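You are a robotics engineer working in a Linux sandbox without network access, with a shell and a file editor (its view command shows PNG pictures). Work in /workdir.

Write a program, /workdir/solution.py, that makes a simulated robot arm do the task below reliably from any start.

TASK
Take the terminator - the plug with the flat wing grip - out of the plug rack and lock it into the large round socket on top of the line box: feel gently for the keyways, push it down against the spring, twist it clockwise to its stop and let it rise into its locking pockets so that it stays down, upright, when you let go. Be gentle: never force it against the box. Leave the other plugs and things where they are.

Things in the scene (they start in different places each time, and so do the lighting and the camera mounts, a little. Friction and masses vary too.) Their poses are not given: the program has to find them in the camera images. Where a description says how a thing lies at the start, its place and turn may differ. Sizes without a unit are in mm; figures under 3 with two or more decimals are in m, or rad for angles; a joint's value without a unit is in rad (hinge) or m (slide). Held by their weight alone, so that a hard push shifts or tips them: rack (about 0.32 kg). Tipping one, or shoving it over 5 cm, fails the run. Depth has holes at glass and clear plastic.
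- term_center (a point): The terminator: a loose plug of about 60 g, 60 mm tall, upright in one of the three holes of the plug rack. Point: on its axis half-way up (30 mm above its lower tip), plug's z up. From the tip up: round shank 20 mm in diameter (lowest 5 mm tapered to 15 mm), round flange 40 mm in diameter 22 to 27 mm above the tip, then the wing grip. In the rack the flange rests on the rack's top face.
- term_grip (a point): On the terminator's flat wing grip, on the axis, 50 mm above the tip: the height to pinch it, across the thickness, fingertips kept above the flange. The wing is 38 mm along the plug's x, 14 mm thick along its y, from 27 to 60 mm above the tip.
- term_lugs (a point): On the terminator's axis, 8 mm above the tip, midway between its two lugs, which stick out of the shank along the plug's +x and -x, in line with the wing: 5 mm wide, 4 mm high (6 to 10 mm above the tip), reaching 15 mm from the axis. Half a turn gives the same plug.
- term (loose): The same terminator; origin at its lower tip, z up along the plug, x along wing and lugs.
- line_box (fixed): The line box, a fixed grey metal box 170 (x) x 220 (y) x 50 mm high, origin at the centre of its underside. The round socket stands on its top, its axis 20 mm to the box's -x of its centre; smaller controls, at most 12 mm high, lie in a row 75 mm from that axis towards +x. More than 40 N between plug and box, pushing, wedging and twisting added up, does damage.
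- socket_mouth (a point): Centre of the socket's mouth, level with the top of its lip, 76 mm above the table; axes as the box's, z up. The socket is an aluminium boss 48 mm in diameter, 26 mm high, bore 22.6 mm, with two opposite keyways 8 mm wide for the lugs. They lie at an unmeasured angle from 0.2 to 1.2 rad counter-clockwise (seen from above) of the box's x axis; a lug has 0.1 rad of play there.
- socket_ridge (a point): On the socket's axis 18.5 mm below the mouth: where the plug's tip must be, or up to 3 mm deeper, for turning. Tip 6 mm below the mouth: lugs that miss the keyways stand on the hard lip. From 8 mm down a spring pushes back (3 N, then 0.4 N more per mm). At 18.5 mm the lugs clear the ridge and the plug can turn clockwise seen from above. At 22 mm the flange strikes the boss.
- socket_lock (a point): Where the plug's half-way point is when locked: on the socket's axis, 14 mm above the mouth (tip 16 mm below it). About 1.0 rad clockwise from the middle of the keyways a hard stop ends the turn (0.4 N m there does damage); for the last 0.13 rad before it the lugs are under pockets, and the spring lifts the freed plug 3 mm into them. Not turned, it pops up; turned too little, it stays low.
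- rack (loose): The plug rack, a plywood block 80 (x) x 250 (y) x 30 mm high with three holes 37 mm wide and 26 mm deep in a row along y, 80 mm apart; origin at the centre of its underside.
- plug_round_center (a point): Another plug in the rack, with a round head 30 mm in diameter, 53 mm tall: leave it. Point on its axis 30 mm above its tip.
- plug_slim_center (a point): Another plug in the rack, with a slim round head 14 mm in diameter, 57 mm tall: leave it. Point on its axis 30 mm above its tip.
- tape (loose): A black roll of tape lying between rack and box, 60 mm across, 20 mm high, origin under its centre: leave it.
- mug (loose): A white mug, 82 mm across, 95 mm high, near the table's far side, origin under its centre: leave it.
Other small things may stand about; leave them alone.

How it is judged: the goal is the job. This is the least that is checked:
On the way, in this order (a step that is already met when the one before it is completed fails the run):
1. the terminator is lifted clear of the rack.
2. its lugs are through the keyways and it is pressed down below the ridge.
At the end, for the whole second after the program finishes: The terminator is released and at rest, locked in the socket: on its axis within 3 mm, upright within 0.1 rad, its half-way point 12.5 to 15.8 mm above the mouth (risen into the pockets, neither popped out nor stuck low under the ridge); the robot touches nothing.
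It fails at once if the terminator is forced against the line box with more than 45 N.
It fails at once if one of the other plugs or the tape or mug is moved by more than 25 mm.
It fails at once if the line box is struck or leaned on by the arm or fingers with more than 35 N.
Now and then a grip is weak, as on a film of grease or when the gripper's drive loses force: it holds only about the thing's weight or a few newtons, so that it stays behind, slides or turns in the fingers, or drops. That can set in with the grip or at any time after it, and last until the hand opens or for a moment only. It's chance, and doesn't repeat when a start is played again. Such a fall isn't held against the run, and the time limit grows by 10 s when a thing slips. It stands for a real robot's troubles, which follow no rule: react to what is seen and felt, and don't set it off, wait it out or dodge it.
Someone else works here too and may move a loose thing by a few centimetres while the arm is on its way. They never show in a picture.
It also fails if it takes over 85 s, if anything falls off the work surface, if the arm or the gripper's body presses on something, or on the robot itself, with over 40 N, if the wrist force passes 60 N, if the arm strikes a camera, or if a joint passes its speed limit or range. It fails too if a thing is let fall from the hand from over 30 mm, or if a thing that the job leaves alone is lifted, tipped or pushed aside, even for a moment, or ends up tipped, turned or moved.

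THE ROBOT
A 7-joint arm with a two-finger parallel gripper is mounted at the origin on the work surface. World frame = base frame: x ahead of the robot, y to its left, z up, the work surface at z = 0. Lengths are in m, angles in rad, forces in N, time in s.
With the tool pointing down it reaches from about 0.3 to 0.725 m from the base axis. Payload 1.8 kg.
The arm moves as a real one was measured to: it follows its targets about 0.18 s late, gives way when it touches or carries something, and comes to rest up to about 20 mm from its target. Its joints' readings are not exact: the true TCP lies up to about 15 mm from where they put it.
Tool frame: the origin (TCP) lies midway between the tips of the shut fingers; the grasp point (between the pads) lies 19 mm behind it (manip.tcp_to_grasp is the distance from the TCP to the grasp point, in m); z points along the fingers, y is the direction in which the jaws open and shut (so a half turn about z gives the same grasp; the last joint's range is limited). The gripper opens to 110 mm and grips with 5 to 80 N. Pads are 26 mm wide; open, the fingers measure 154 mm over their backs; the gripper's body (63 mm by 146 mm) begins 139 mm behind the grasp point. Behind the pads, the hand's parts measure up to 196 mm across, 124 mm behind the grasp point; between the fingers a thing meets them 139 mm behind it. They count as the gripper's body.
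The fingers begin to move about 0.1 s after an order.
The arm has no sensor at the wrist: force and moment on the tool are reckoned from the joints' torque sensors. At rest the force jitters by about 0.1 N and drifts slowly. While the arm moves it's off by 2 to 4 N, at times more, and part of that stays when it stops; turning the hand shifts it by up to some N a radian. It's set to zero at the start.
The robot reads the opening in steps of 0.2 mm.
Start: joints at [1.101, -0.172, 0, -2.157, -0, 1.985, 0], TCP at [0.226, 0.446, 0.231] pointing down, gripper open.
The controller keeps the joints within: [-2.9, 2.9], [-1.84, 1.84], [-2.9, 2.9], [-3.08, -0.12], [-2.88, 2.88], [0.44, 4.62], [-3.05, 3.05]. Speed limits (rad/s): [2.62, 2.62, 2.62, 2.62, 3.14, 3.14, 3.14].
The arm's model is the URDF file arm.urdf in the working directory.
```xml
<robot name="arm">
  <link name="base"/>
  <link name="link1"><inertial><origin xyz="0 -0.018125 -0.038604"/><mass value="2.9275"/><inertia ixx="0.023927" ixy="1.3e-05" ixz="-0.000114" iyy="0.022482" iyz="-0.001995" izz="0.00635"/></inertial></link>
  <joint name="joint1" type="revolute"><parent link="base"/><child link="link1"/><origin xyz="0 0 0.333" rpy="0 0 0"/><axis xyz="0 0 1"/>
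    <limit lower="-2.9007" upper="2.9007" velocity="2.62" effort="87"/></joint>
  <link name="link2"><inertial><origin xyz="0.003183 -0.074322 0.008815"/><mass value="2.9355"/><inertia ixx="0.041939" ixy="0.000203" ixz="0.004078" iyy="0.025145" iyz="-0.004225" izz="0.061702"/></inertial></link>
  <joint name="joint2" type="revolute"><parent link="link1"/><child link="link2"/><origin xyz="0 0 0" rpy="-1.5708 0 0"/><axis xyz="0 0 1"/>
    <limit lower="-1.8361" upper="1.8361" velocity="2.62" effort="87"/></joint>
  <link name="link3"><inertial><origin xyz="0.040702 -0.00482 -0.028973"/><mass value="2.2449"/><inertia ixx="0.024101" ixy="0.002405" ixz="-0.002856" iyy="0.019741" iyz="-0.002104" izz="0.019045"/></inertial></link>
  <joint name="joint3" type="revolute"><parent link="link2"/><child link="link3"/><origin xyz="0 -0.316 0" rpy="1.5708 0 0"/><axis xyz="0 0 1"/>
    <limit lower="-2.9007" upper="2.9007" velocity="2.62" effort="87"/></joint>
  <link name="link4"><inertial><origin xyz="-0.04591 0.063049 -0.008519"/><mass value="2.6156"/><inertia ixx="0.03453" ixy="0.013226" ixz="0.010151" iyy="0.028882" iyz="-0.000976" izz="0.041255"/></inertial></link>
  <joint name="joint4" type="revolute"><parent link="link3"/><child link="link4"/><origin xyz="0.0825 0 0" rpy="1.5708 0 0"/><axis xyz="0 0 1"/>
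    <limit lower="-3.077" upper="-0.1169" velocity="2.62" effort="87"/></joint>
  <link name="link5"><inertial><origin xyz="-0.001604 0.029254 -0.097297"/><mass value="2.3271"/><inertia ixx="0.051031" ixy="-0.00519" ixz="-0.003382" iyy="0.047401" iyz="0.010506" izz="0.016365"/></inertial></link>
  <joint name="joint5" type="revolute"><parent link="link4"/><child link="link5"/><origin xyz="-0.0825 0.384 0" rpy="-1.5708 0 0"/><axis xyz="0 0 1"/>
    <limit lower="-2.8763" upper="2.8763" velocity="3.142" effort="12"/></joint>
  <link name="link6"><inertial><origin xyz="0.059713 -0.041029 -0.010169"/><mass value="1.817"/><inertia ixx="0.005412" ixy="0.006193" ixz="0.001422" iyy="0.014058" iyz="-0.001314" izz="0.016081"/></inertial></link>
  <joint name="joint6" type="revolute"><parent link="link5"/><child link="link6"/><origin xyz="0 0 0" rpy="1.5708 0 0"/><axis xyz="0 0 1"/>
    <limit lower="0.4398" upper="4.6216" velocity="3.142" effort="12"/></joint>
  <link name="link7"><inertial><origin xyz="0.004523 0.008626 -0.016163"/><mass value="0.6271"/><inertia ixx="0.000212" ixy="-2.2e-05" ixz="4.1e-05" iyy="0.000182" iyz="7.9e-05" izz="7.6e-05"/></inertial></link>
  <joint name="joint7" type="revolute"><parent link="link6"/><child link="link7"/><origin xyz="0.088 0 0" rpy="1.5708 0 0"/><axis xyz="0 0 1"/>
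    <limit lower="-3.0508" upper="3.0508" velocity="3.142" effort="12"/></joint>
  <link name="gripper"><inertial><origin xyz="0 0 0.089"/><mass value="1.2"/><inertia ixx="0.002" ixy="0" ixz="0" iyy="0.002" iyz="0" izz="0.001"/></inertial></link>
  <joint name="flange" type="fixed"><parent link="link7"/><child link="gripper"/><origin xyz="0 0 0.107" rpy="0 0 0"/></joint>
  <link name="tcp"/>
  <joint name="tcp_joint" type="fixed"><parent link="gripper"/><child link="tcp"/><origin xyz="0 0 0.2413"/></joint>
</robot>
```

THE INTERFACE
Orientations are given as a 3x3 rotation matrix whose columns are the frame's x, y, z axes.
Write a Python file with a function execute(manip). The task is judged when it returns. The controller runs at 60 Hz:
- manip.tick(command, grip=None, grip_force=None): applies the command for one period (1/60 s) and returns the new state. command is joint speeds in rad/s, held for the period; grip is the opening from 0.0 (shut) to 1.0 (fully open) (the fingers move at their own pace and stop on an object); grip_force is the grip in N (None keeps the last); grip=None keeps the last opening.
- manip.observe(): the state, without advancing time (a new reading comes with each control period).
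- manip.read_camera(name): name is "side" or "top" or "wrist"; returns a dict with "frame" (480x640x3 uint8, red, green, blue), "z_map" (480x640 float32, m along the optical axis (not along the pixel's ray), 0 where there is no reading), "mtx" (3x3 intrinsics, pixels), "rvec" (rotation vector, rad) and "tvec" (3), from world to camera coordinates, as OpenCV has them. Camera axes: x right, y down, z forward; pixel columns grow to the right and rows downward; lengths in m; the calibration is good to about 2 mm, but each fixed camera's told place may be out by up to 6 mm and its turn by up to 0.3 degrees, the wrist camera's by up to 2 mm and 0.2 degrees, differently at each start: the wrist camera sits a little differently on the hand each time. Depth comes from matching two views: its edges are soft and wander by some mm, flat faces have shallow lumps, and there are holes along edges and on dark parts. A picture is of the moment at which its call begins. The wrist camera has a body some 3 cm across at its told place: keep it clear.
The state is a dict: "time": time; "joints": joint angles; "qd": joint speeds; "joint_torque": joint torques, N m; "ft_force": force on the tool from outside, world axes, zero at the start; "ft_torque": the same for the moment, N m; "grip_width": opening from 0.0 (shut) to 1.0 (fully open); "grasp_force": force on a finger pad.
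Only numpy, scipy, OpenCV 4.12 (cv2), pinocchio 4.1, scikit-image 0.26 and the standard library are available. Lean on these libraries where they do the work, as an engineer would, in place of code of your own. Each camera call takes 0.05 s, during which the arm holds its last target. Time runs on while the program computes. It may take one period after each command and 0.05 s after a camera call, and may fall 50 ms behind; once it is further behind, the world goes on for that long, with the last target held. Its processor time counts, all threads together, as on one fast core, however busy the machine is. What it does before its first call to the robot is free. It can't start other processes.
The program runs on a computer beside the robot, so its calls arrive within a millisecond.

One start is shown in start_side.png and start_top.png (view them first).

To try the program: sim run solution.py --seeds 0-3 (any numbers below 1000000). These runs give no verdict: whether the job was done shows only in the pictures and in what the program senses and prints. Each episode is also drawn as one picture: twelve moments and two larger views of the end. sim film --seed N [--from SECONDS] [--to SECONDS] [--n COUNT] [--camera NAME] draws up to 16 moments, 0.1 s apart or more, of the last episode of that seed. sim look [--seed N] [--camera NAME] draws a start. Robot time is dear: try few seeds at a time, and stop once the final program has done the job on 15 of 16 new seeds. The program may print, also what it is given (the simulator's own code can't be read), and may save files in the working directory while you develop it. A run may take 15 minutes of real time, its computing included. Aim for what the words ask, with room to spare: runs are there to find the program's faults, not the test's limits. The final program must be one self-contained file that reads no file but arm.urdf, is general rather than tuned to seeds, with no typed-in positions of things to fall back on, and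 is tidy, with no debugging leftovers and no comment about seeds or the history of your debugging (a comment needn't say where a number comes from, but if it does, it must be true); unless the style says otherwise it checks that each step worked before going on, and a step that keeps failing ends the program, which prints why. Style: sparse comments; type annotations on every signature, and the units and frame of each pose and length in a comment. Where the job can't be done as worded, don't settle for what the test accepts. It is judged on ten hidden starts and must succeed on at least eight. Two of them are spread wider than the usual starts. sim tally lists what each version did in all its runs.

```bash
cd /workdir; ls -la; sim --help; nproc
```

View /workdir/start_side.png

View /workdir/start_top.png

```text
total 860
drwxr-xr-x  3 agent agent   4096 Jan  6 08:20 .
drwxr-xr-x 23 root  root    4096 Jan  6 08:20 ..
-rw-r--r--  1 agent agent   3548 Jan  1  1970 arm.urdf
drwxr-xr-x  2 agent agent   4096 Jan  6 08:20 pics
-rw-r--r--  1 agent agent 455350 Jan  1  1970 start_side.png
-rw-r--r--  1 agent agent 404237 Jan  1  1970 start_top.png
usage: sim [-h] {run,look,film,tally} ...

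positional arguments:
  {run,look,film,tally}

options:
  -h, --help            show this help message and exit
4
```

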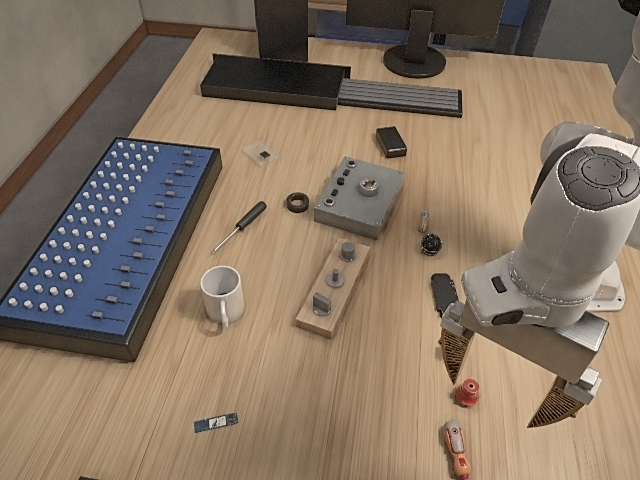

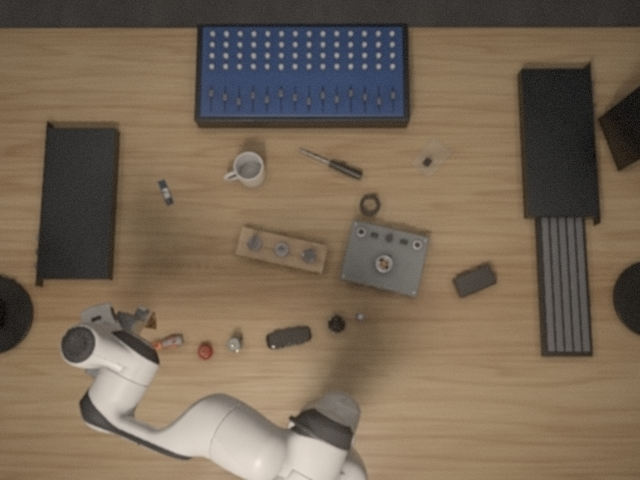

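```bash
cd /workdir; sim run --help; sim look --help; sim film --help; sim tally; ls pics; mkdir -p d
cat > p0.py <<'E'
import numpy as np, pickle, time, os
def execute(manip):
    s=manip.observe(); print(s)
    print([a for a in dir(manip) if not a.startswith('_')], manip.tcp_to_grasp)
    out={'s':s}
    for n in ['side','top','wrist']:
        c=manip.read_camera(n); out[n]=c
        print(n,c['mtx'],c['rvec'],c['tvec'])
    out['s2']=manip.observe()
    pickle.dump(out,open('d/p0_%d.pkl'%(time.time_ns()),'wb'))
E
sim run p0.py --seeds 0-0; ls d pics
```

```text
usage: sim run [-h] [--seeds SEEDS] [--film] program

positional arguments:
  program

options:
  -h, --help     show this help message and exit
  --seeds SEEDS
  --film
usage: sim look [-h] [--seed SEED] [--camera CAMERA]

options:
  -h, --help       show this help message and exit
  --seed SEED
  --camera CAMERA
usage: sim film [-h] [--seed SEED] [--from START] [--to STOP] [--n N]
                [--camera CAMERA]

options:
  -h, --help       show this help message and exit
  --seed SEED
  --from START
  --to STOP
  --n N
  --camera CAMERA
no runs yet
seed 0: ran (1.45 s)
  peaks (forces smoothed over 0.04 s; joint_speed as a share of its limit): {'wrist_N': 0.07, 'joint_speed': 0.0}
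  printed:
    {'time': 0.0, 'joints': array([ 1.10099168e+00, -1.69514937e-01,  1.32119393e-05, -2.15761421e+00,
           -3.55733708e-08,  1.98504129e+00,  1.57133173e-05]), 'qd': array([-2.66550140e-03, -7.52559107e-04, -2.09396279e-03,  7.18675074e-06,
            1.22770969e-03,  3.49273705e-03,  4.35136853e-04]), 'joint_torque': array([-7.04468879e-03, -2.74349190e+01, -1.69071532e-01,  2.54625838e+01,
            7.81878553e-01,  2.71133710e+00,  3.30726268e-02]), 'ft_force': array([0., 0., 0.]), 'ft_torque': array([-0.00146493, -0.00094757, -0.00220349]), 'grasp_force': 0.0, 'grip_width': 1.0003981900452488}
    ['PlanningError', 'observe', 'read_camera', 'tcp_to_grasp', 'tick'] 0.0189
    side [[528.68925163   0.         313.55464575]
     [  0.         528.68925163 234.70461167]
     [  0.           0.           1.        ]] [ 0.27018218 -2.84147889  1.17171709] [0.535979   0.13115786 1.20114953]
    top [[652.63577714   0.         318.27998235]
     [  0.         652.63577714 232.80696023]
     [  0.           0.           1.        ]] [ 2.12149117 -2.13697093  0.19003939] [0.00267758 0.55127351 1.76505386]
    wrist [[507.10047507   0.         319.08214245]
     [  0.         507.10047507 241.12117944]
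     [  0.           0.           1.        ]] [-2.8596028   0.68348681  0.07018658] [0.01908447 0.46164058 0.55755654]
1 run
d:
p0_1799223684506346685.pkl

pics:
```

```bash
cd /workdir; cat > v0.py <<'E'
import pickle,glob,cv2,numpy as np,pinocchio as pin
np.set_printoptions(precision=4,suppress=True)
o=pickle.load(open(sorted(glob.glob('d/p0*'))[0],'rb'))
m=pin.buildModelFromUrdf('arm.urdf');d=m.createData()
pin.framesForwardKinematics(m,d,o['s']['joints']);T=d.oMf[m.getFrameId('tcp')].homogeneous
print(T)
rows=[]
for n in ['side','top','wrist']:
    c=o[n];R=cv2.Rodrigues(c['rvec'])[0];C=np.eye(4);C[:3,:3]=R.T;C[:3,3]=-R.T@c['tvec']
    print(n,C)
    if n=='wrist':print(np.linalg.inv(T)@C)
    z=c['z_map'];v,u=np.mgrid[:480,:640];K=c['mtx']
    P=np.stack([(u-K[0,2])/K[0,0]*z,(v-K[1,2])/K[1,1]*z,z],-1)@R+C[:3,3]
    h=cv2.applyColorMap(np.clip((P[...,2]+.01)/.11*255,0,255).astype(np.uint8),cv2.COLORMAP_TURBO);h[z==0]=0
    rows.append(np.hstack([c['frame'][...,::-1],h]))
cv2.imwrite('d/a.png',np.vstack(rows))
E
python3 v0.py; find / -name '*.png' -newer arm.urdf -path '*workdir*'
```

View /workdir/d/a.png

```text
[[ 0.4527  0.8917 -0.0014  0.2261]
 [ 0.8917 -0.4527 -0.0027  0.4453]
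 [-0.0031 -0.     -1.      0.2296]
 [ 0.      0.      0.      1.    ]]
side [[-0.9831 -0.1398  0.1181  0.4034]
 [-0.1825  0.6965 -0.694   0.84  ]
 [ 0.0148 -0.7038 -0.7102  0.9375]
 [ 0.      0.      0.      1.    ]]
top [[-0.0073 -0.9843  0.1761  0.2318]
 [-1.      0.0071 -0.0016  0.0016]
 [ 0.0004 -0.1761 -0.9844  1.8346]
 [ 0.      0.      0.      1.    ]]
wrist [[ 0.8919 -0.4427 -0.0923  0.2388]
 [-0.4522 -0.873  -0.1828  0.5135]
 [ 0.0004  0.2047 -0.9788  0.4512]
 [ 0.      0.      0.      1.    ]]
[[ 0.0006 -0.9794 -0.2017  0.0659]
 [ 1.      0.0005  0.0005 -0.0196]
 [-0.0004 -0.2017  0.9794 -0.2218]
 [ 0.      0.      0.      1.    ]]
/workdir/d/a.png
< truncated lines 319-575 >
find: ‘/mnt/sandboxing/model_tools_env/v1/python/lost+found’: Permission denied
find: ‘/root’: Permission denied
find: ‘/lost+found’: Permission denied
find: ‘/tmp/bash_tool_ee2d7a0e-d37e-48c7-94e2-28875723d744’: Permission denied
find: ‘/tmp/line_io_timeout_responses/own’: Permission denied
find: ‘/tmp/rq’: Permission denied
```

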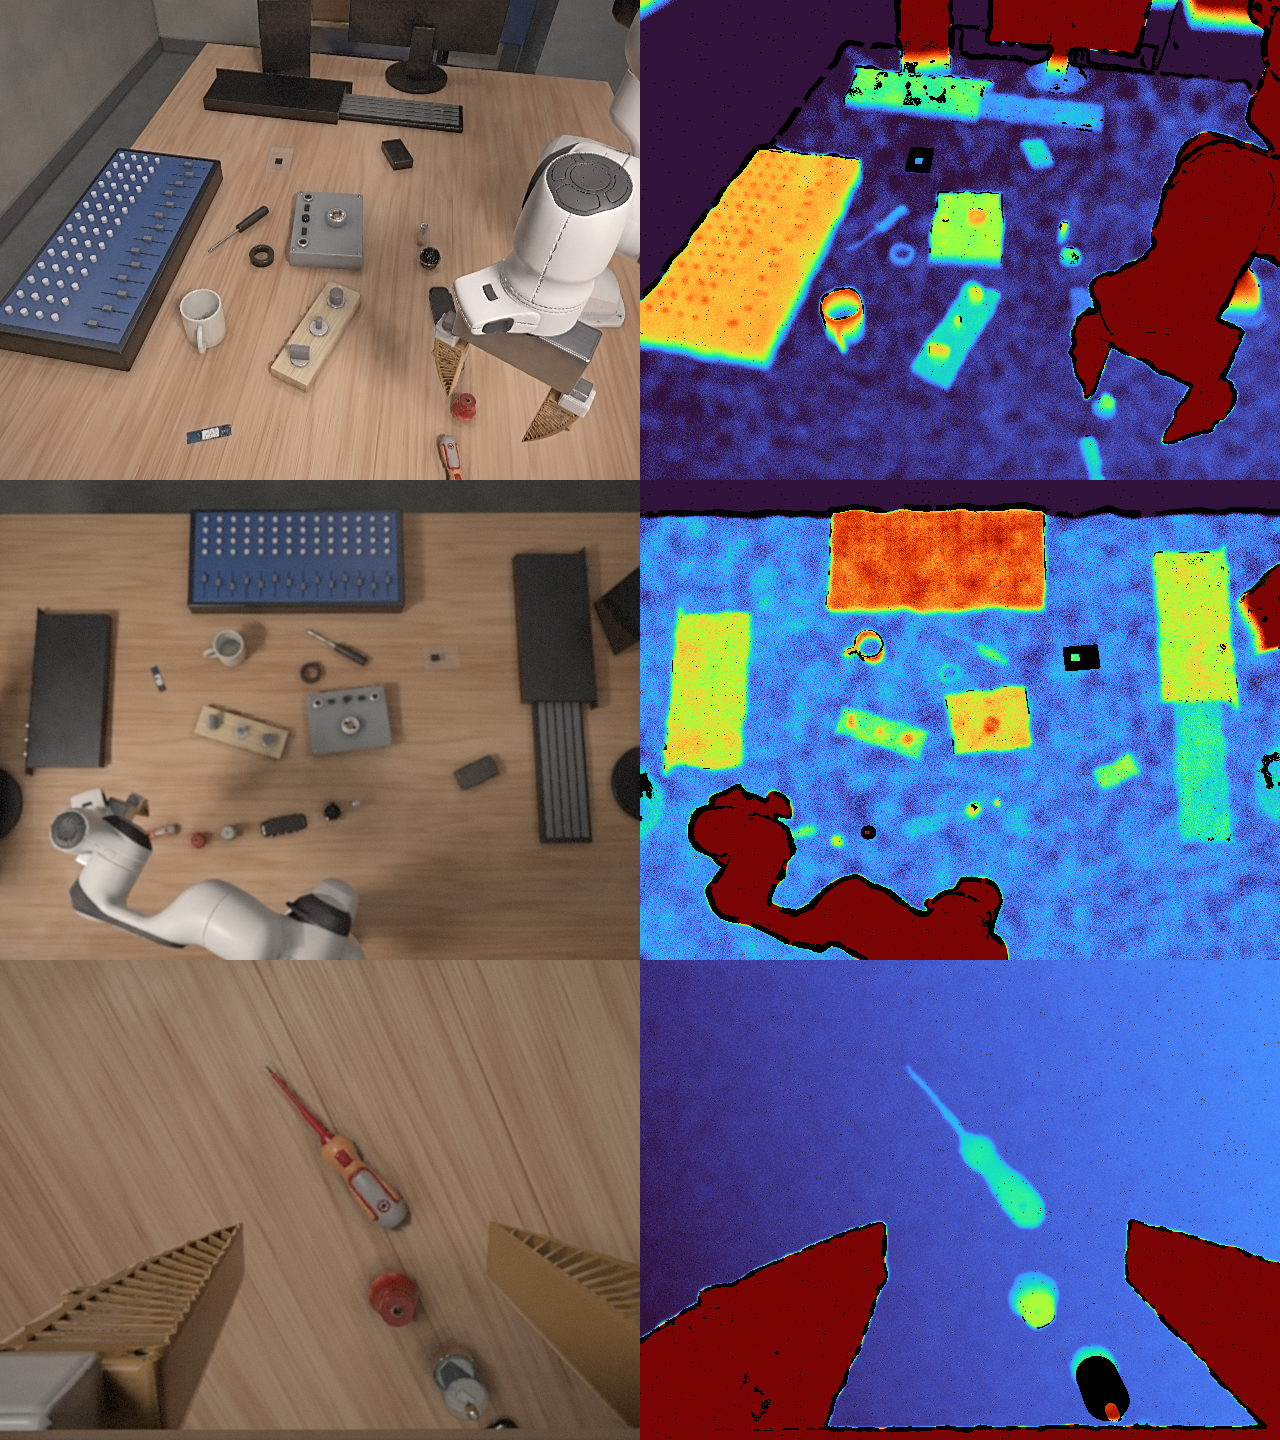

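```bash
cd /workdir; cat > lib0.py <<'E'
import numpy as np, pickle, time, cv2, pinocchio as pin
DT=1/60
M=pin.buildModelFromUrdf('arm.urdf');D=M.createData();F=M.getFrameId('tcp')
def fk(q):
    pin.framesForwardKinematics(M,D,q);return D.oMf[F].homogeneous.copy()
def jac(q): return pin.computeFrameJacobian(M,D,q,F,pin.LOCAL_WORLD_ALIGNED)
def down(y):
    c,s=np.cos(y),np.sin(y);return np.array([[c,s,0],[s,-c,0],[0,0,-1.]])
def ik(p,R,q):
    q=q.copy();idx=[0,1,3,4,5,6]
    for i in range(30):
        T=fk(q);e=np.r_[p-T[:3,3],pin.log3(R@T[:3,:3].T)]
        if np.abs(e).max()<1e-6:break
        q[idx]+=np.clip(np.linalg.solve(jac(q)[:,idx],e),-.4,.4)
    return q
def cloud(c):
    R=cv2.Rodrigues(c['rvec'])[0];z=c['z_map'];v,u=np.mgrid[:480,:640];K=c['mtx']
    return (np.stack([(u-K[0,2])/K[0,0]*z,(v-K[1,2])/K[1,1]*z,z],-1)-c['tvec'])@R
def hmap(c):
    P=cloud(c)[c['z_map']>0]
    P=P[(P[:,0]>.15)&(P[:,0]<.9)&(abs(P[:,1])<.55)&(P[:,2]<.15)]
    P[:,2]-=np.median(P[:,2])
    i=((P[:,0]-.15)/.005).astype(int)*220+((P[:,1]+.55)/.005).astype(int)
    n=np.bincount(i,minlength=150*220);return (np.bincount(i,P[:,2],150*220)/np.maximum(n,1)).reshape(150,220).astype('f4'),(n>0).reshape(150,220)
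def find(H,ok,sx,sy,h):
    m=((abs(H-h)<.01)&ok).astype('f4');best=(-9,)
    x,y=np.mgrid[-32:33,-32:33]*.005
    for a in np.arange(-np.pi/2,np.pi/2,.06):
        u=abs(x*np.cos(a)+y*np.sin(a));v=abs(-x*np.sin(a)+y*np.cos(a))
        i=(u<sx/2)&(v<sy/2);o=(u<sx/2+.025)&(v<sy/2+.025)&~i
        r=cv2.filter2D(m,-1,(i/i.sum()-o/o.sum()).astype('f4'),borderType=cv2.BORDER_CONSTANT)
        k=np.unravel_index(r.argmax(),r.shape)
        if r[k]>best[0]:best=(r[k],.1525+k[0]*.005,-.5475+k[1]*.005,a)
    return best
class A:
    def __init__(s,m):
        s.m=m;s.s=m.observe();s.qc=s.s['joints'].copy();s.log=[];s.pics=[];s.tag=''
    def step(s,q,**k):
        s.s=s.m.tick((q-s.qc)/DT,**k);s.qc=q.copy();s.log.append(dict(s.s,qc=s.qc,tag=s.tag))
    def wait(s,t,**k):
        for i in range(int(t*60)):s.step(s.qc,**k)
    def go(s,q,T):
        q0=s.qc.copy();n=int(T*60)
        for i in range(1,n+1):
            u=i/n;s.step(q0+(q-q0)*(10*u**3-15*u**4+6*u**5))
    def pic(s,n='wrist'):
        st=s.m.observe();c=s.m.read_camera(n);s.pics.append(dict(c,s=st,tag=s.tag));return c
    def save(s,n): pickle.dump(dict(log=s.log,pics=s.pics),open('d/%s_%d.pkl'%(n,time.time_ns()),'wb'))
E
cat lib0.py > p1.py; cat >> p1.py <<'E'
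def execute(manip):
    a=A(manip);a.pic('side');H,ok=hmap(a.pic('top'))
    b=find(H,ok,.17,.22,.05);r=find(H,ok,.08,.25,.03);print(b,r)
    def to(p,y,T,tag):
        a.tag=tag;a.go(ik(np.array(p),down(y),a.qc),T);a.wait(.8);a.pic()
        print(tag,(fk(a.s['joints'])[:3,3]-p).round(4),(a.s['joints']-a.qc).round(4),a.s['ft_force'].round(2),a.s['ft_torque'].round(3))
    to([r[1],r[2],.2],r[3],2,'rack hi')
    to([r[1],r[2],.11],r[3],1,'rack lo')
    to([r[1],r[2]+.08,.11],r[3],1,'rack lo2')
    s=np.array([b[1]-.02*np.cos(b[3]),b[2]-.02*np.sin(b[3])])
    to([*s,.2],b[3],2,'box hi')
    to([*s,.1],b[3],1,'box lo')
    to([*s,.1],b[3]+.7,1,'box lo2')
    for ax in range(3):
        a.tag='ramp%d'%ax
        for sg in (1,-1):
            p=fk(a.qc)[:3,3];p[ax]+=sg*.02;q=ik(p,down(b[3]+.7),a.qc);q0=a.qc.copy()
            for i in range(120):a.step(q0+(q-q0)*(i+1)/120)
            a.wait(.5)
    a.tag='yaw'
    for sg in (1,-1):
        for i in range(90):a.step(a.qc+np.eye(7)[6]*sg*.4/60)
        a.wait(.5)
    a.tag='shut';a.wait(1.5,grip=0.);a.pic()
    a.save('p1')
E
sim run p1.py --seeds 1-1; ls pics
```

```text
seed 1: ran (35.23 s, 0.18 s of it while the program computed)
  peaks (forces smoothed over 0.04 s; joint_speed as a share of its limit): {'wrist_N': 2.35, 'joint_speed': 0.5}
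  printed:
    (np.float32(0.8412592), np.float64(0.6075), np.float64(0.24250000000000005), np.float64(-0.07079632679489523)) (np.float32(0.77703637), np.float64(0.5925), np.float64(-0.1775), np.float64(0.10920367320510493))
    rack hi [-0.0051  0.0006 -0.0021] [ 0.0067 -0.0114 -0.008  -0.0205 -0.      0.0061  0.0027] [-4.72 -0.04 -0.43] [-0.008  0.218 -0.069]
    rack lo [-0.0026 -0.0004 -0.0031] [ 0.0067  0.0106 -0.008   0.0106  0.     -0.0153  0.0027] [-4.93 -0.15  0.35] [-0.027  0.126 -0.081]
    rack lo2 [ 0.0018  0.0007 -0.004 ] [ 0.0028  0.0243 -0.0011  0.0279  0.     -0.0205 -0.011 ] [-3.7  -0.52 -0.22] [-0.031  0.127 -0.089]
    box hi [ 0.0014  0.0006 -0.0039] [-0.0031 -0.007   0.003  -0.0232  0.      0.0296 -0.0126] [-3.82 -0.77 -0.04] [-0.046  0.122 -0.167]
    box lo [-0.0023 -0.0009 -0.0039] [-0.0031  0.0122  0.003   0.0114  0.     -0.0152 -0.012 ] [-3.75  0.3   0.87] [ 0.007  0.01  -0.076]
    box lo2 [-0.002  -0.0008 -0.0039] [-0.0031  0.0122  0.003   0.0114  0.     -0.0144  0.0141] [-2.16 -0.25  1.22] [ 0.02  -0.037  0.036]
seed 1 drawn, picture: /workdir/pics/film_2_1.png
1 run
film_2_1.png
```

```bash
cd /workdir; cat > v1.py <<'E'
from lib0 import *
import glob,sys
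np.set_printoptions(precision=4,suppress=True,linewidth=150)
o=pickle.load(open(sorted(glob.glob('d/p1*'))[-1],'rb'))
rows=[]
for c in o['pics'][2:]:
    P=cloud(c);z=c['z_map']
    R=cv2.Rodrigues(c['rvec'])[0];C=np.eye(4);C[:3,:3]=R.T;C[:3,3]=-R.T@c['tvec']
    X=np.linalg.inv(fk(c['s']['joints']))@C
    Q=P[(z>0)&(abs(P[...,2])<.02)]
    for t in(.01,.005,.002,.002):
        w=np.linalg.lstsq(np.c_[Q[:,:2]-C[:2,3],np.ones(len(Q))],Q[:,2],rcond=None)[0];e=np.c_[Q[:,:2]-C[:2,3],np.ones(len(Q))]@w-Q[:,2];Q=Q[abs(e)<t]
    print(c['tag'],X[:3,3],pin.log3(X[:3,:3]),w,e.std())
    h=cv2.applyColorMap(np.clip((P[...,2]+.01)/.11*255,0,255).astype(np.uint8),cv2.COLORMAP_TURBO);h[z==0]=0
    rows.append(np.hstack([c['frame'][...,::-1],h]))
cv2.imwrite('d/a.png',np.vstack(rows[:3]));cv2.imwrite('d/b.png',np.vstack([rows[3],rows[4],rows[6]]))
E
python3 v1.py; python3 -c "import matplotlib"
```

View /workdir/d/a.png

View /workdir/d/b.png

```text
rack hi [ 0.0659 -0.0196 -0.2218] [-0.1598 -0.1591  1.5643] [-0.001  -0.033   0.0003] 0.000794594851397393
rack lo [ 0.0659 -0.0196 -0.2218] [-0.1598 -0.1591  1.5643] [-0.     -0.0303  0.0006] 0.0007264020865695711
rack lo2 [ 0.0659 -0.0196 -0.2218] [-0.1598 -0.1591  1.5643] [ 0.0039 -0.0293  0.0008] 0.0007282358451029759
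box hi [ 0.0659 -0.0196 -0.2218] [-0.1598 -0.1591  1.5643] [ 0.0202 -0.0249  0.0023] 0.000797696263987186
box lo [ 0.0659 -0.0196 -0.2218] [-0.1598 -0.1591  1.5643] [ 0.0194 -0.0222  0.0024] 0.0007258996037466946
box lo2 [ 0.0659 -0.0196 -0.2218] [-0.1598 -0.1592  1.5643] [ 0.0193 -0.0234  0.001 ] 0.0007197275561576522
shut [ 0.0659 -0.0196 -0.2218] [-0.1598 -0.1591  1.5643] [ 0.0195 -0.0235  0.001 ] 0.0007226856538833768
Traceback (most recent call last):
  File "<string>", line 1, in <module>
    import matplotlib
ModuleNotFoundError: No module named 'matplotlib'
```

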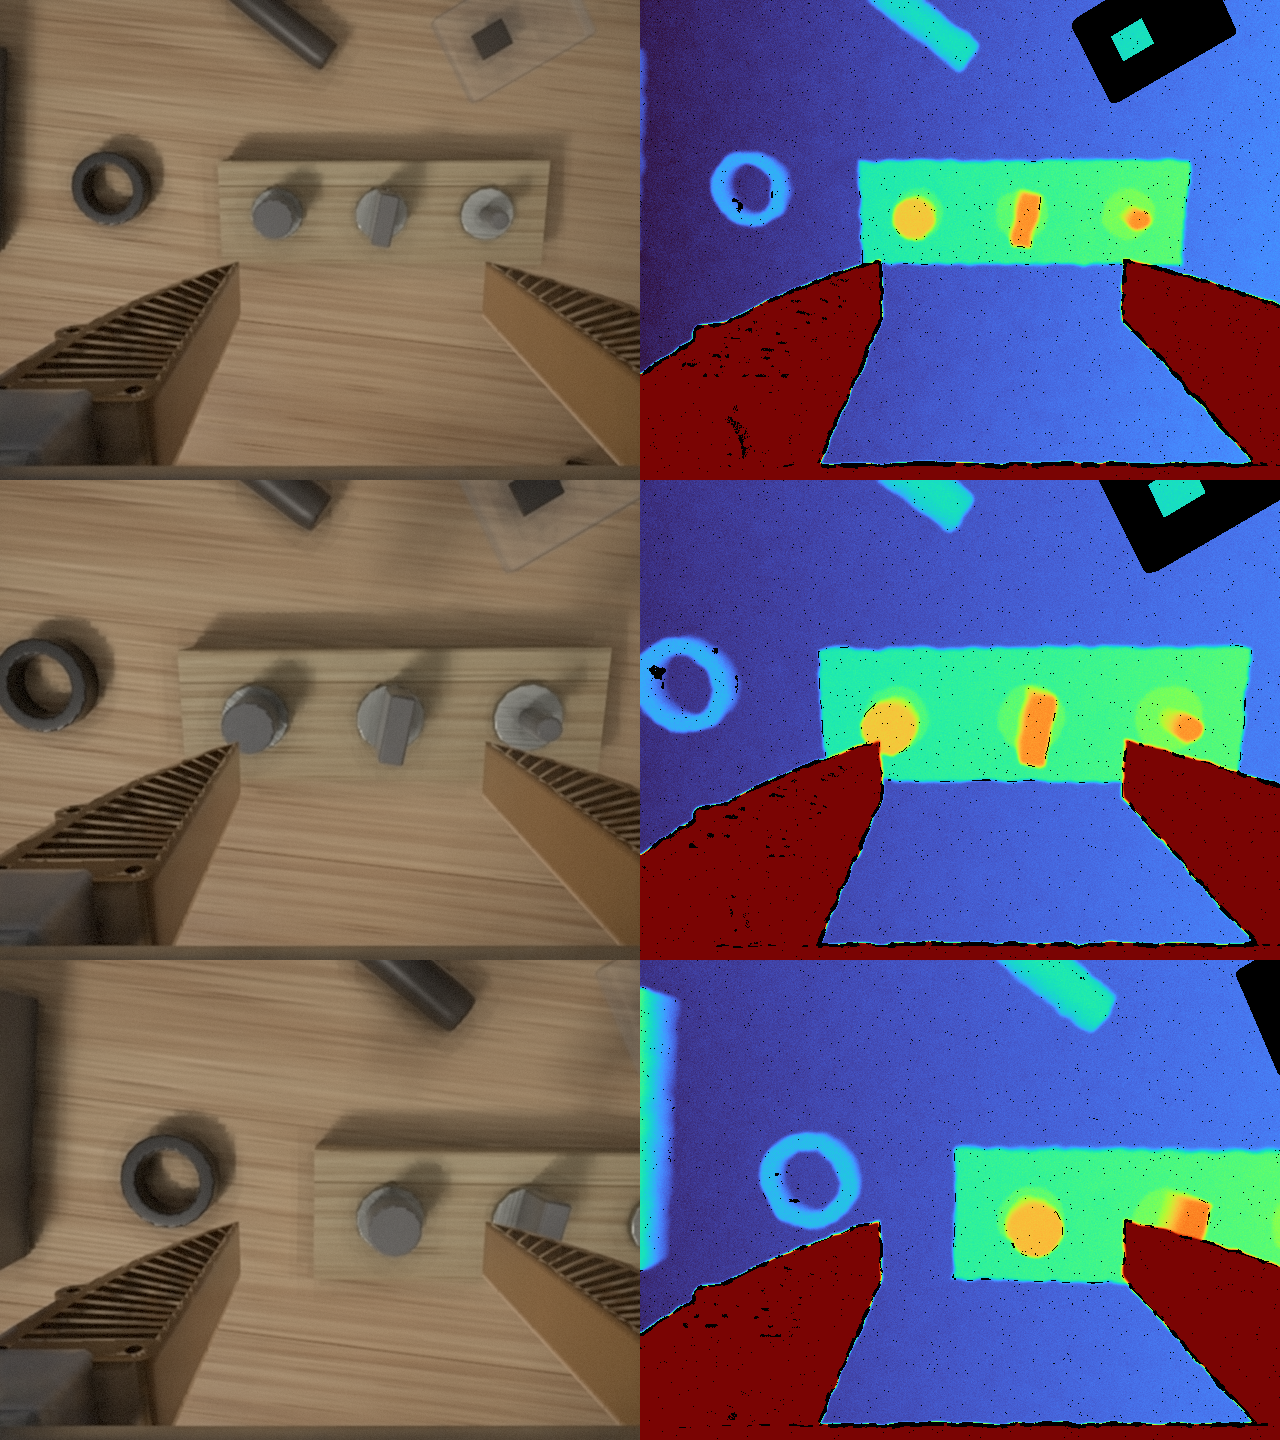

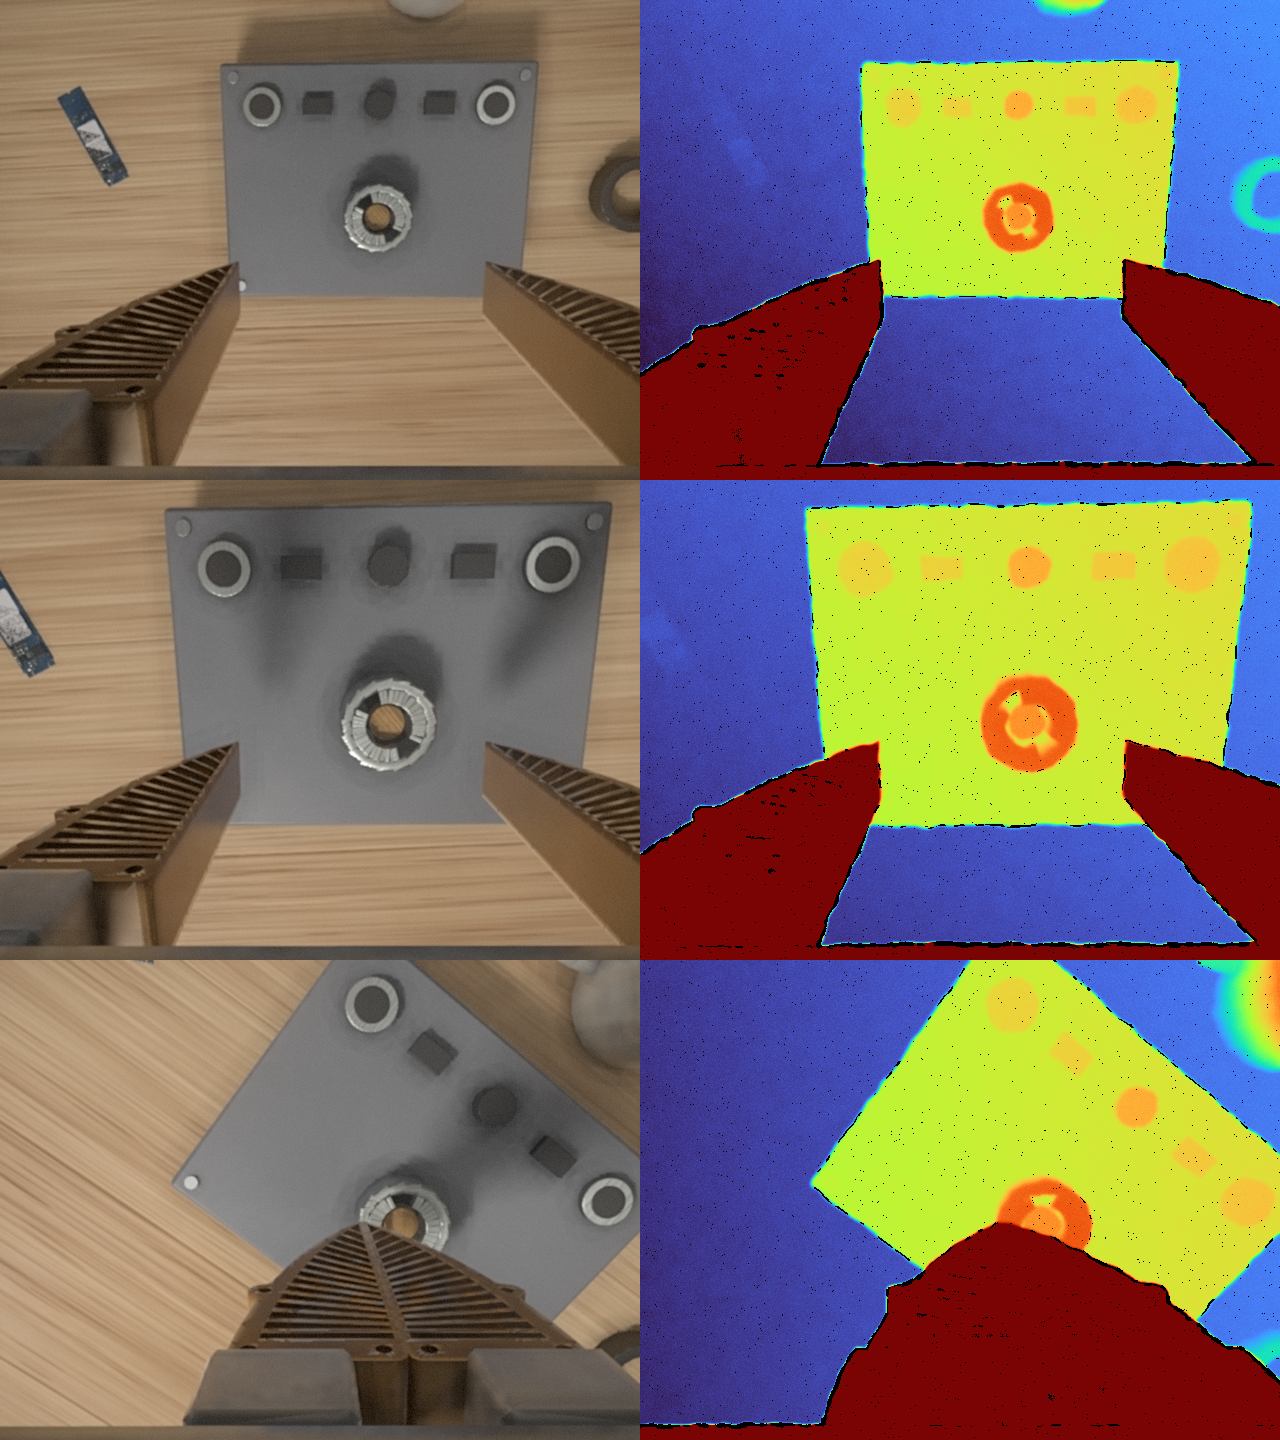

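```bash
cd /workdir; cat > plot.py <<'E'
import numpy as np,cv2
COL=[(0,0,220),(0,160,0),(220,0,0),(0,160,220),(200,0,200),(160,160,0),(0,0,0)]
def plot(t,panels,fn,tags=None,W=1500,H=190):
    ims=[];t=np.array(t)
    X=lambda a:((a-t[0])/(t[-1]-t[0])*(W-70)+60).astype(int)
    for name,Y in panels:
        Y=np.array(Y,float).reshape(len(t),-1);im=np.full((H,W,3),255,np.uint8);lo,hi=Y.min(),Y.max()+1e-9
        y=lambda a:(H-12-(a-lo)/(hi-lo)*(H-24)).astype(int)
        for v in np.linspace(lo,hi,5):
            cv2.line(im,(60,int(y(v))),(W,int(y(v))),(225,)*3);cv2.putText(im,'%.4g'%v,(0,int(y(v))+4),0,.4,0)
        for s in np.arange(np.ceil(t[0]),t[-1]):
            cv2.line(im,(int(X(s)),0),(int(X(s)),H),(225,)*3);cv2.putText(im,'%d'%s,(int(X(s)),H-2),0,.35,0)
        if tags is not None:
            for i in range(len(t)):
                if i==0 or tags[i]!=tags[i-1]:
                    cv2.line(im,(int(X(t[i])),0),(int(X(t[i])),H),(150,)*3)
                    if not ims:cv2.putText(im,str(tags[i]),(int(X(t[i])),28+(i%5)*12),0,.4,0)
        for k in range(Y.shape[1]):cv2.polylines(im,[np.c_[X(t),y(Y[:,k])].astype(np.int32)],False,COL[k%7],1,cv2.LINE_AA)
        cv2.putText(im,name,(70,12),0,.5,0);ims.append(im)
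    cv2.imwrite(fn,np.vstack(ims))
E
cat > v2.py <<'E'
from lib0 import *
from plot import plot
import glob
o=pickle.load(open(sorted(glob.glob('d/p1*'))[-1],'rb'));L=o['log']
g=lambda k:np.array([l[k] for l in L])
t=g('time');p=np.array([fk(q)[:3,3] for q in g('joints')]);pc=np.array([fk(q)[:3,3] for q in g('qc')])
k=np.searchsorted(t,13)
plot(t,[('q-qc',np.clip(g('joints')-g('qc'),-.05,.05)),('p',np.clip(np.c_[p-p[k],pc-p[k]]*1e3,-25,25)),('F',g('ft_force')),('T',g('ft_torque')),('qd',np.clip(g('qd'),-.1,.1)),('w',g('grip_width'))],'d/a.png',g('tag'),H=230)
print(t[0],t[-1],np.sort(np.diff(t))[-10:],g('grip_width')[-1],g('grasp_force')[-1])
E
python3 v2.py
```

View /workdir/d/a.png

```text
0.3 33.8833 [0.0167 0.0167 0.0167 0.0167 0.0667 0.0667 0.0667 0.0667 0.0667 0.0667] 0.004561085972850679 0.0
```

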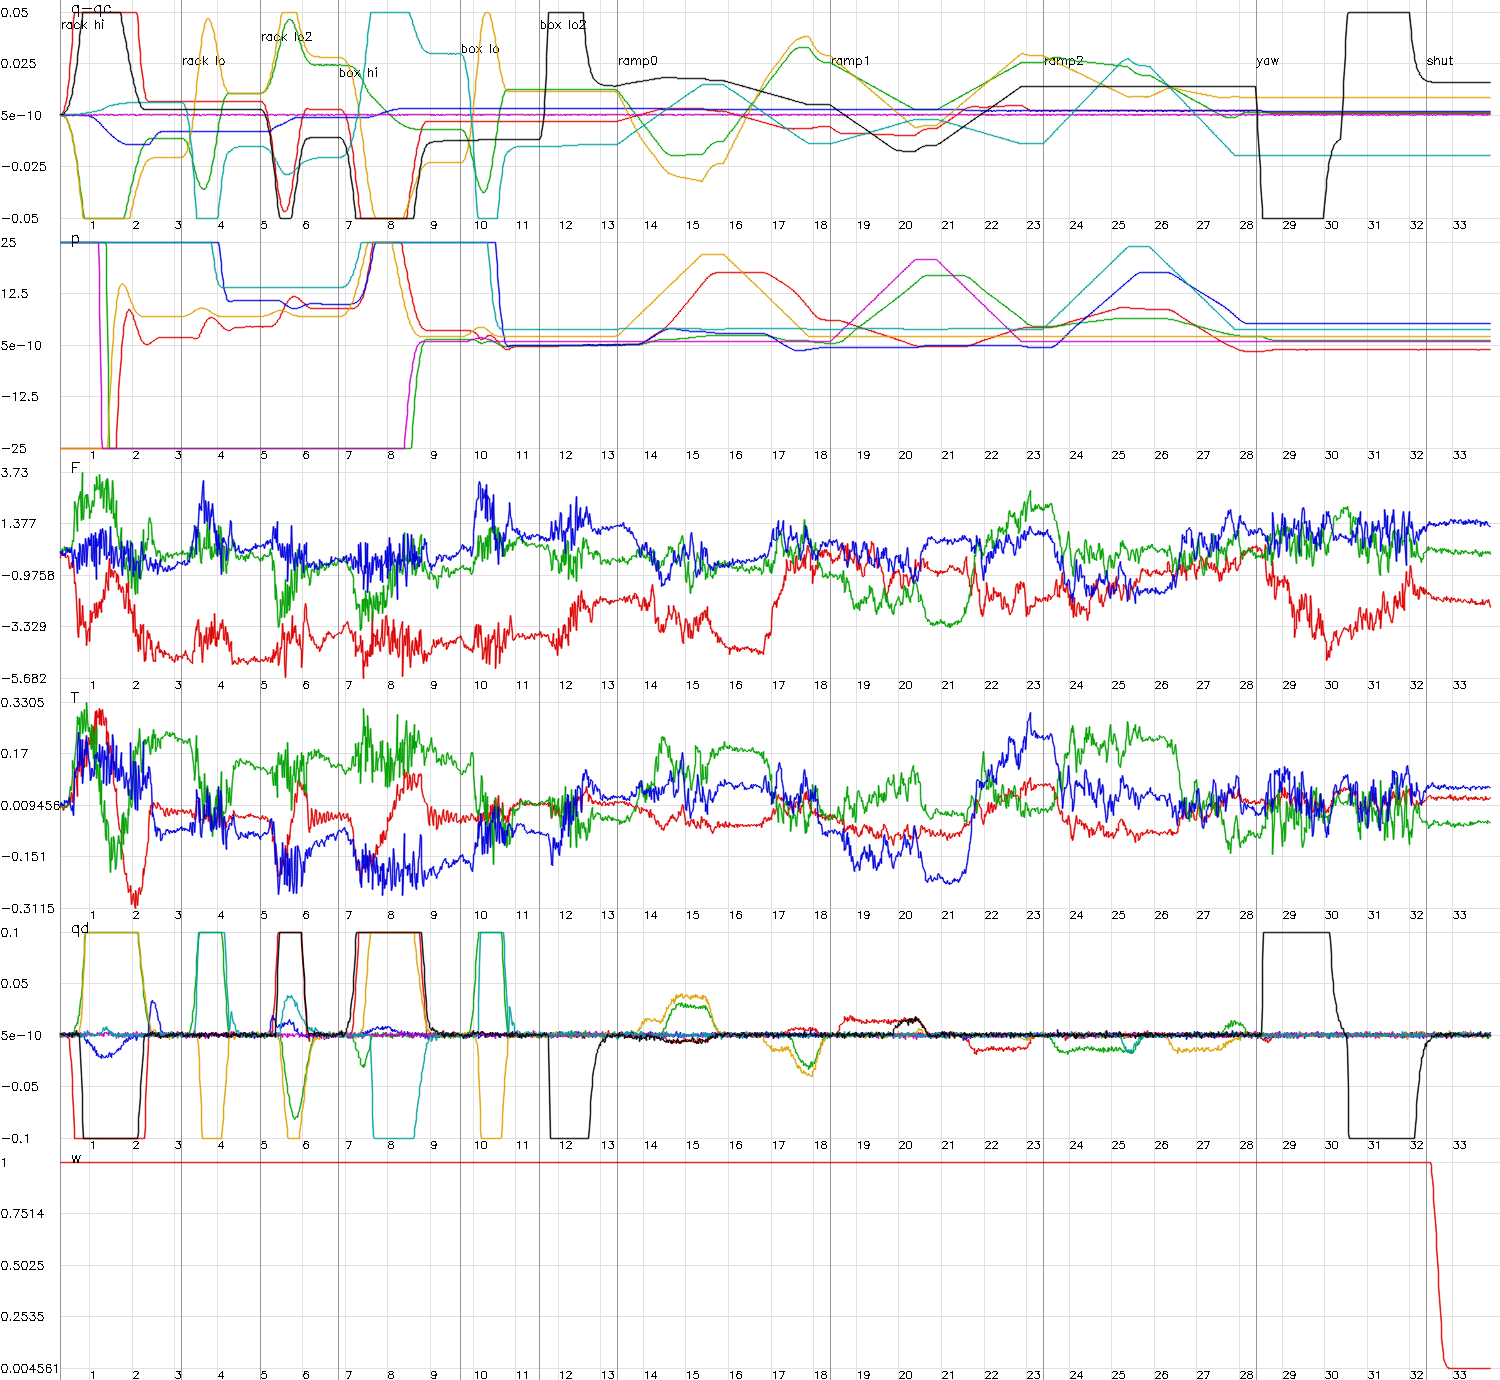

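```bash
cd /workdir; cat > v3.py <<'E'
from lib0 import *
from plot import plot
import glob
from scipy.optimize import least_squares
from scipy.signal import savgol_filter
np.set_printoptions(precision=3,suppress=True,linewidth=150)
o=pickle.load(open(sorted(glob.glob('d/p1*'))[-1],'rb'));L=o['log']
g=lambda k:np.array([l[k] for l in L])
t=g('time');q=g('joints');qc=g('qc');qd=savgol_filter(q,7,3,1,DT,axis=0);qdd=savgol_filter(q,9,3,2,DT,axis=0)
print('noise',q[-30:].std(0)*1e3,g('joint_torque')[-30:].std(0))
G=np.array([pin.rnea(M,D,a,b,c).copy() for a,b,c in zip(q,qd,qdd)]);G0=np.array([pin.computeGeneralizedGravity(M,D,a).copy() for a in q])
Fl=M.getFrameId('gripper')
J0=np.array([pin.computeFrameJacobian(M,D,a,Fl,pin.LOCAL_WORLD_ALIGNED) for a in q]);J1=np.array([jac(a) for a in q])
mov=abs(qd)>.004
def tau(x):
    J=J0+(J1-J0)*x[1];e=np.stack([np.interp(t-x[0],t,qc[:,i]) for i in range(7)],1)-q
    w=np.einsum('nij,nj->ni',J,e)*np.repeat(x[2:4],3)-np.einsum('nij,nj->ni',J,qd)*np.repeat(x[4:6],3)
    return np.einsum('nji,nj->ni',J,w)+x[6:13]*e-x[13:20]*qd-(G-G0)-x[34]*qdd
x0=np.r_[.03,0,400,15,37,2,[40,30,50,25,35,25,10],[4,6,5,5,3,2,1],np.ones(7)*.5,np.zeros(7),.1]
def res(x,w):return np.r_[(tau(x)-x[20:27]*np.sign(qd)-x[27:34])[mov],w*(x-x0)[2:20]/x0[2:20]]
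for w in(100,.5):
    r=least_squares(res,x0,args=(w,),loss='soft_l1',f_scale=.1);x=r.x
    print(x[:6],x[6:13],x[13:20],x[20:27],x[27:],r.fun.std(),sep='\n')
    if w==100:T=tau(x)
plot(t,[('j%d'%(i+1),np.clip(np.c_[T[:,i],(g('joint_torque')-G)[:,i]],-3,3)) for i in range(7)],'d/a.png',g('tag'))
E
python3 v3.py
```

View /workdir/d/a.png

```text
noise [0.008 0.009 0.007 0.007 0.009 0.009 0.006] [0.019 0.021 0.017 0.02  0.006 0.01  0.007]
[  0.074  -0.006 408.525  14.997  36.981   2.   ]
[34.967 29.991 50.001 24.984 35.    24.994  9.997]
[4.004 6.    5.    5.003 3.    2.    1.   ]
[ 0.762  1.189  0.506  0.795 43.788  0.733  0.354]
[ 0.063 -1.003  0.223  0.47   2.51  -0.037 -0.029  0.036]
0.24435055005927603
[  0.064  -0.008 383.13   14.521  36.433   2.057]
[29.905 27.842 70.783 22.605 35.    24.346 11.295]
[4.319 6.163 6.367 5.36  3.    2.295 1.345]
[  0.714   1.124   0.802   0.709 129.377   0.696   0.346]
[ 0.07  -0.929  0.112  0.426 -8.386 -0.037 -0.028  0.063]
0.05044033985637995
```

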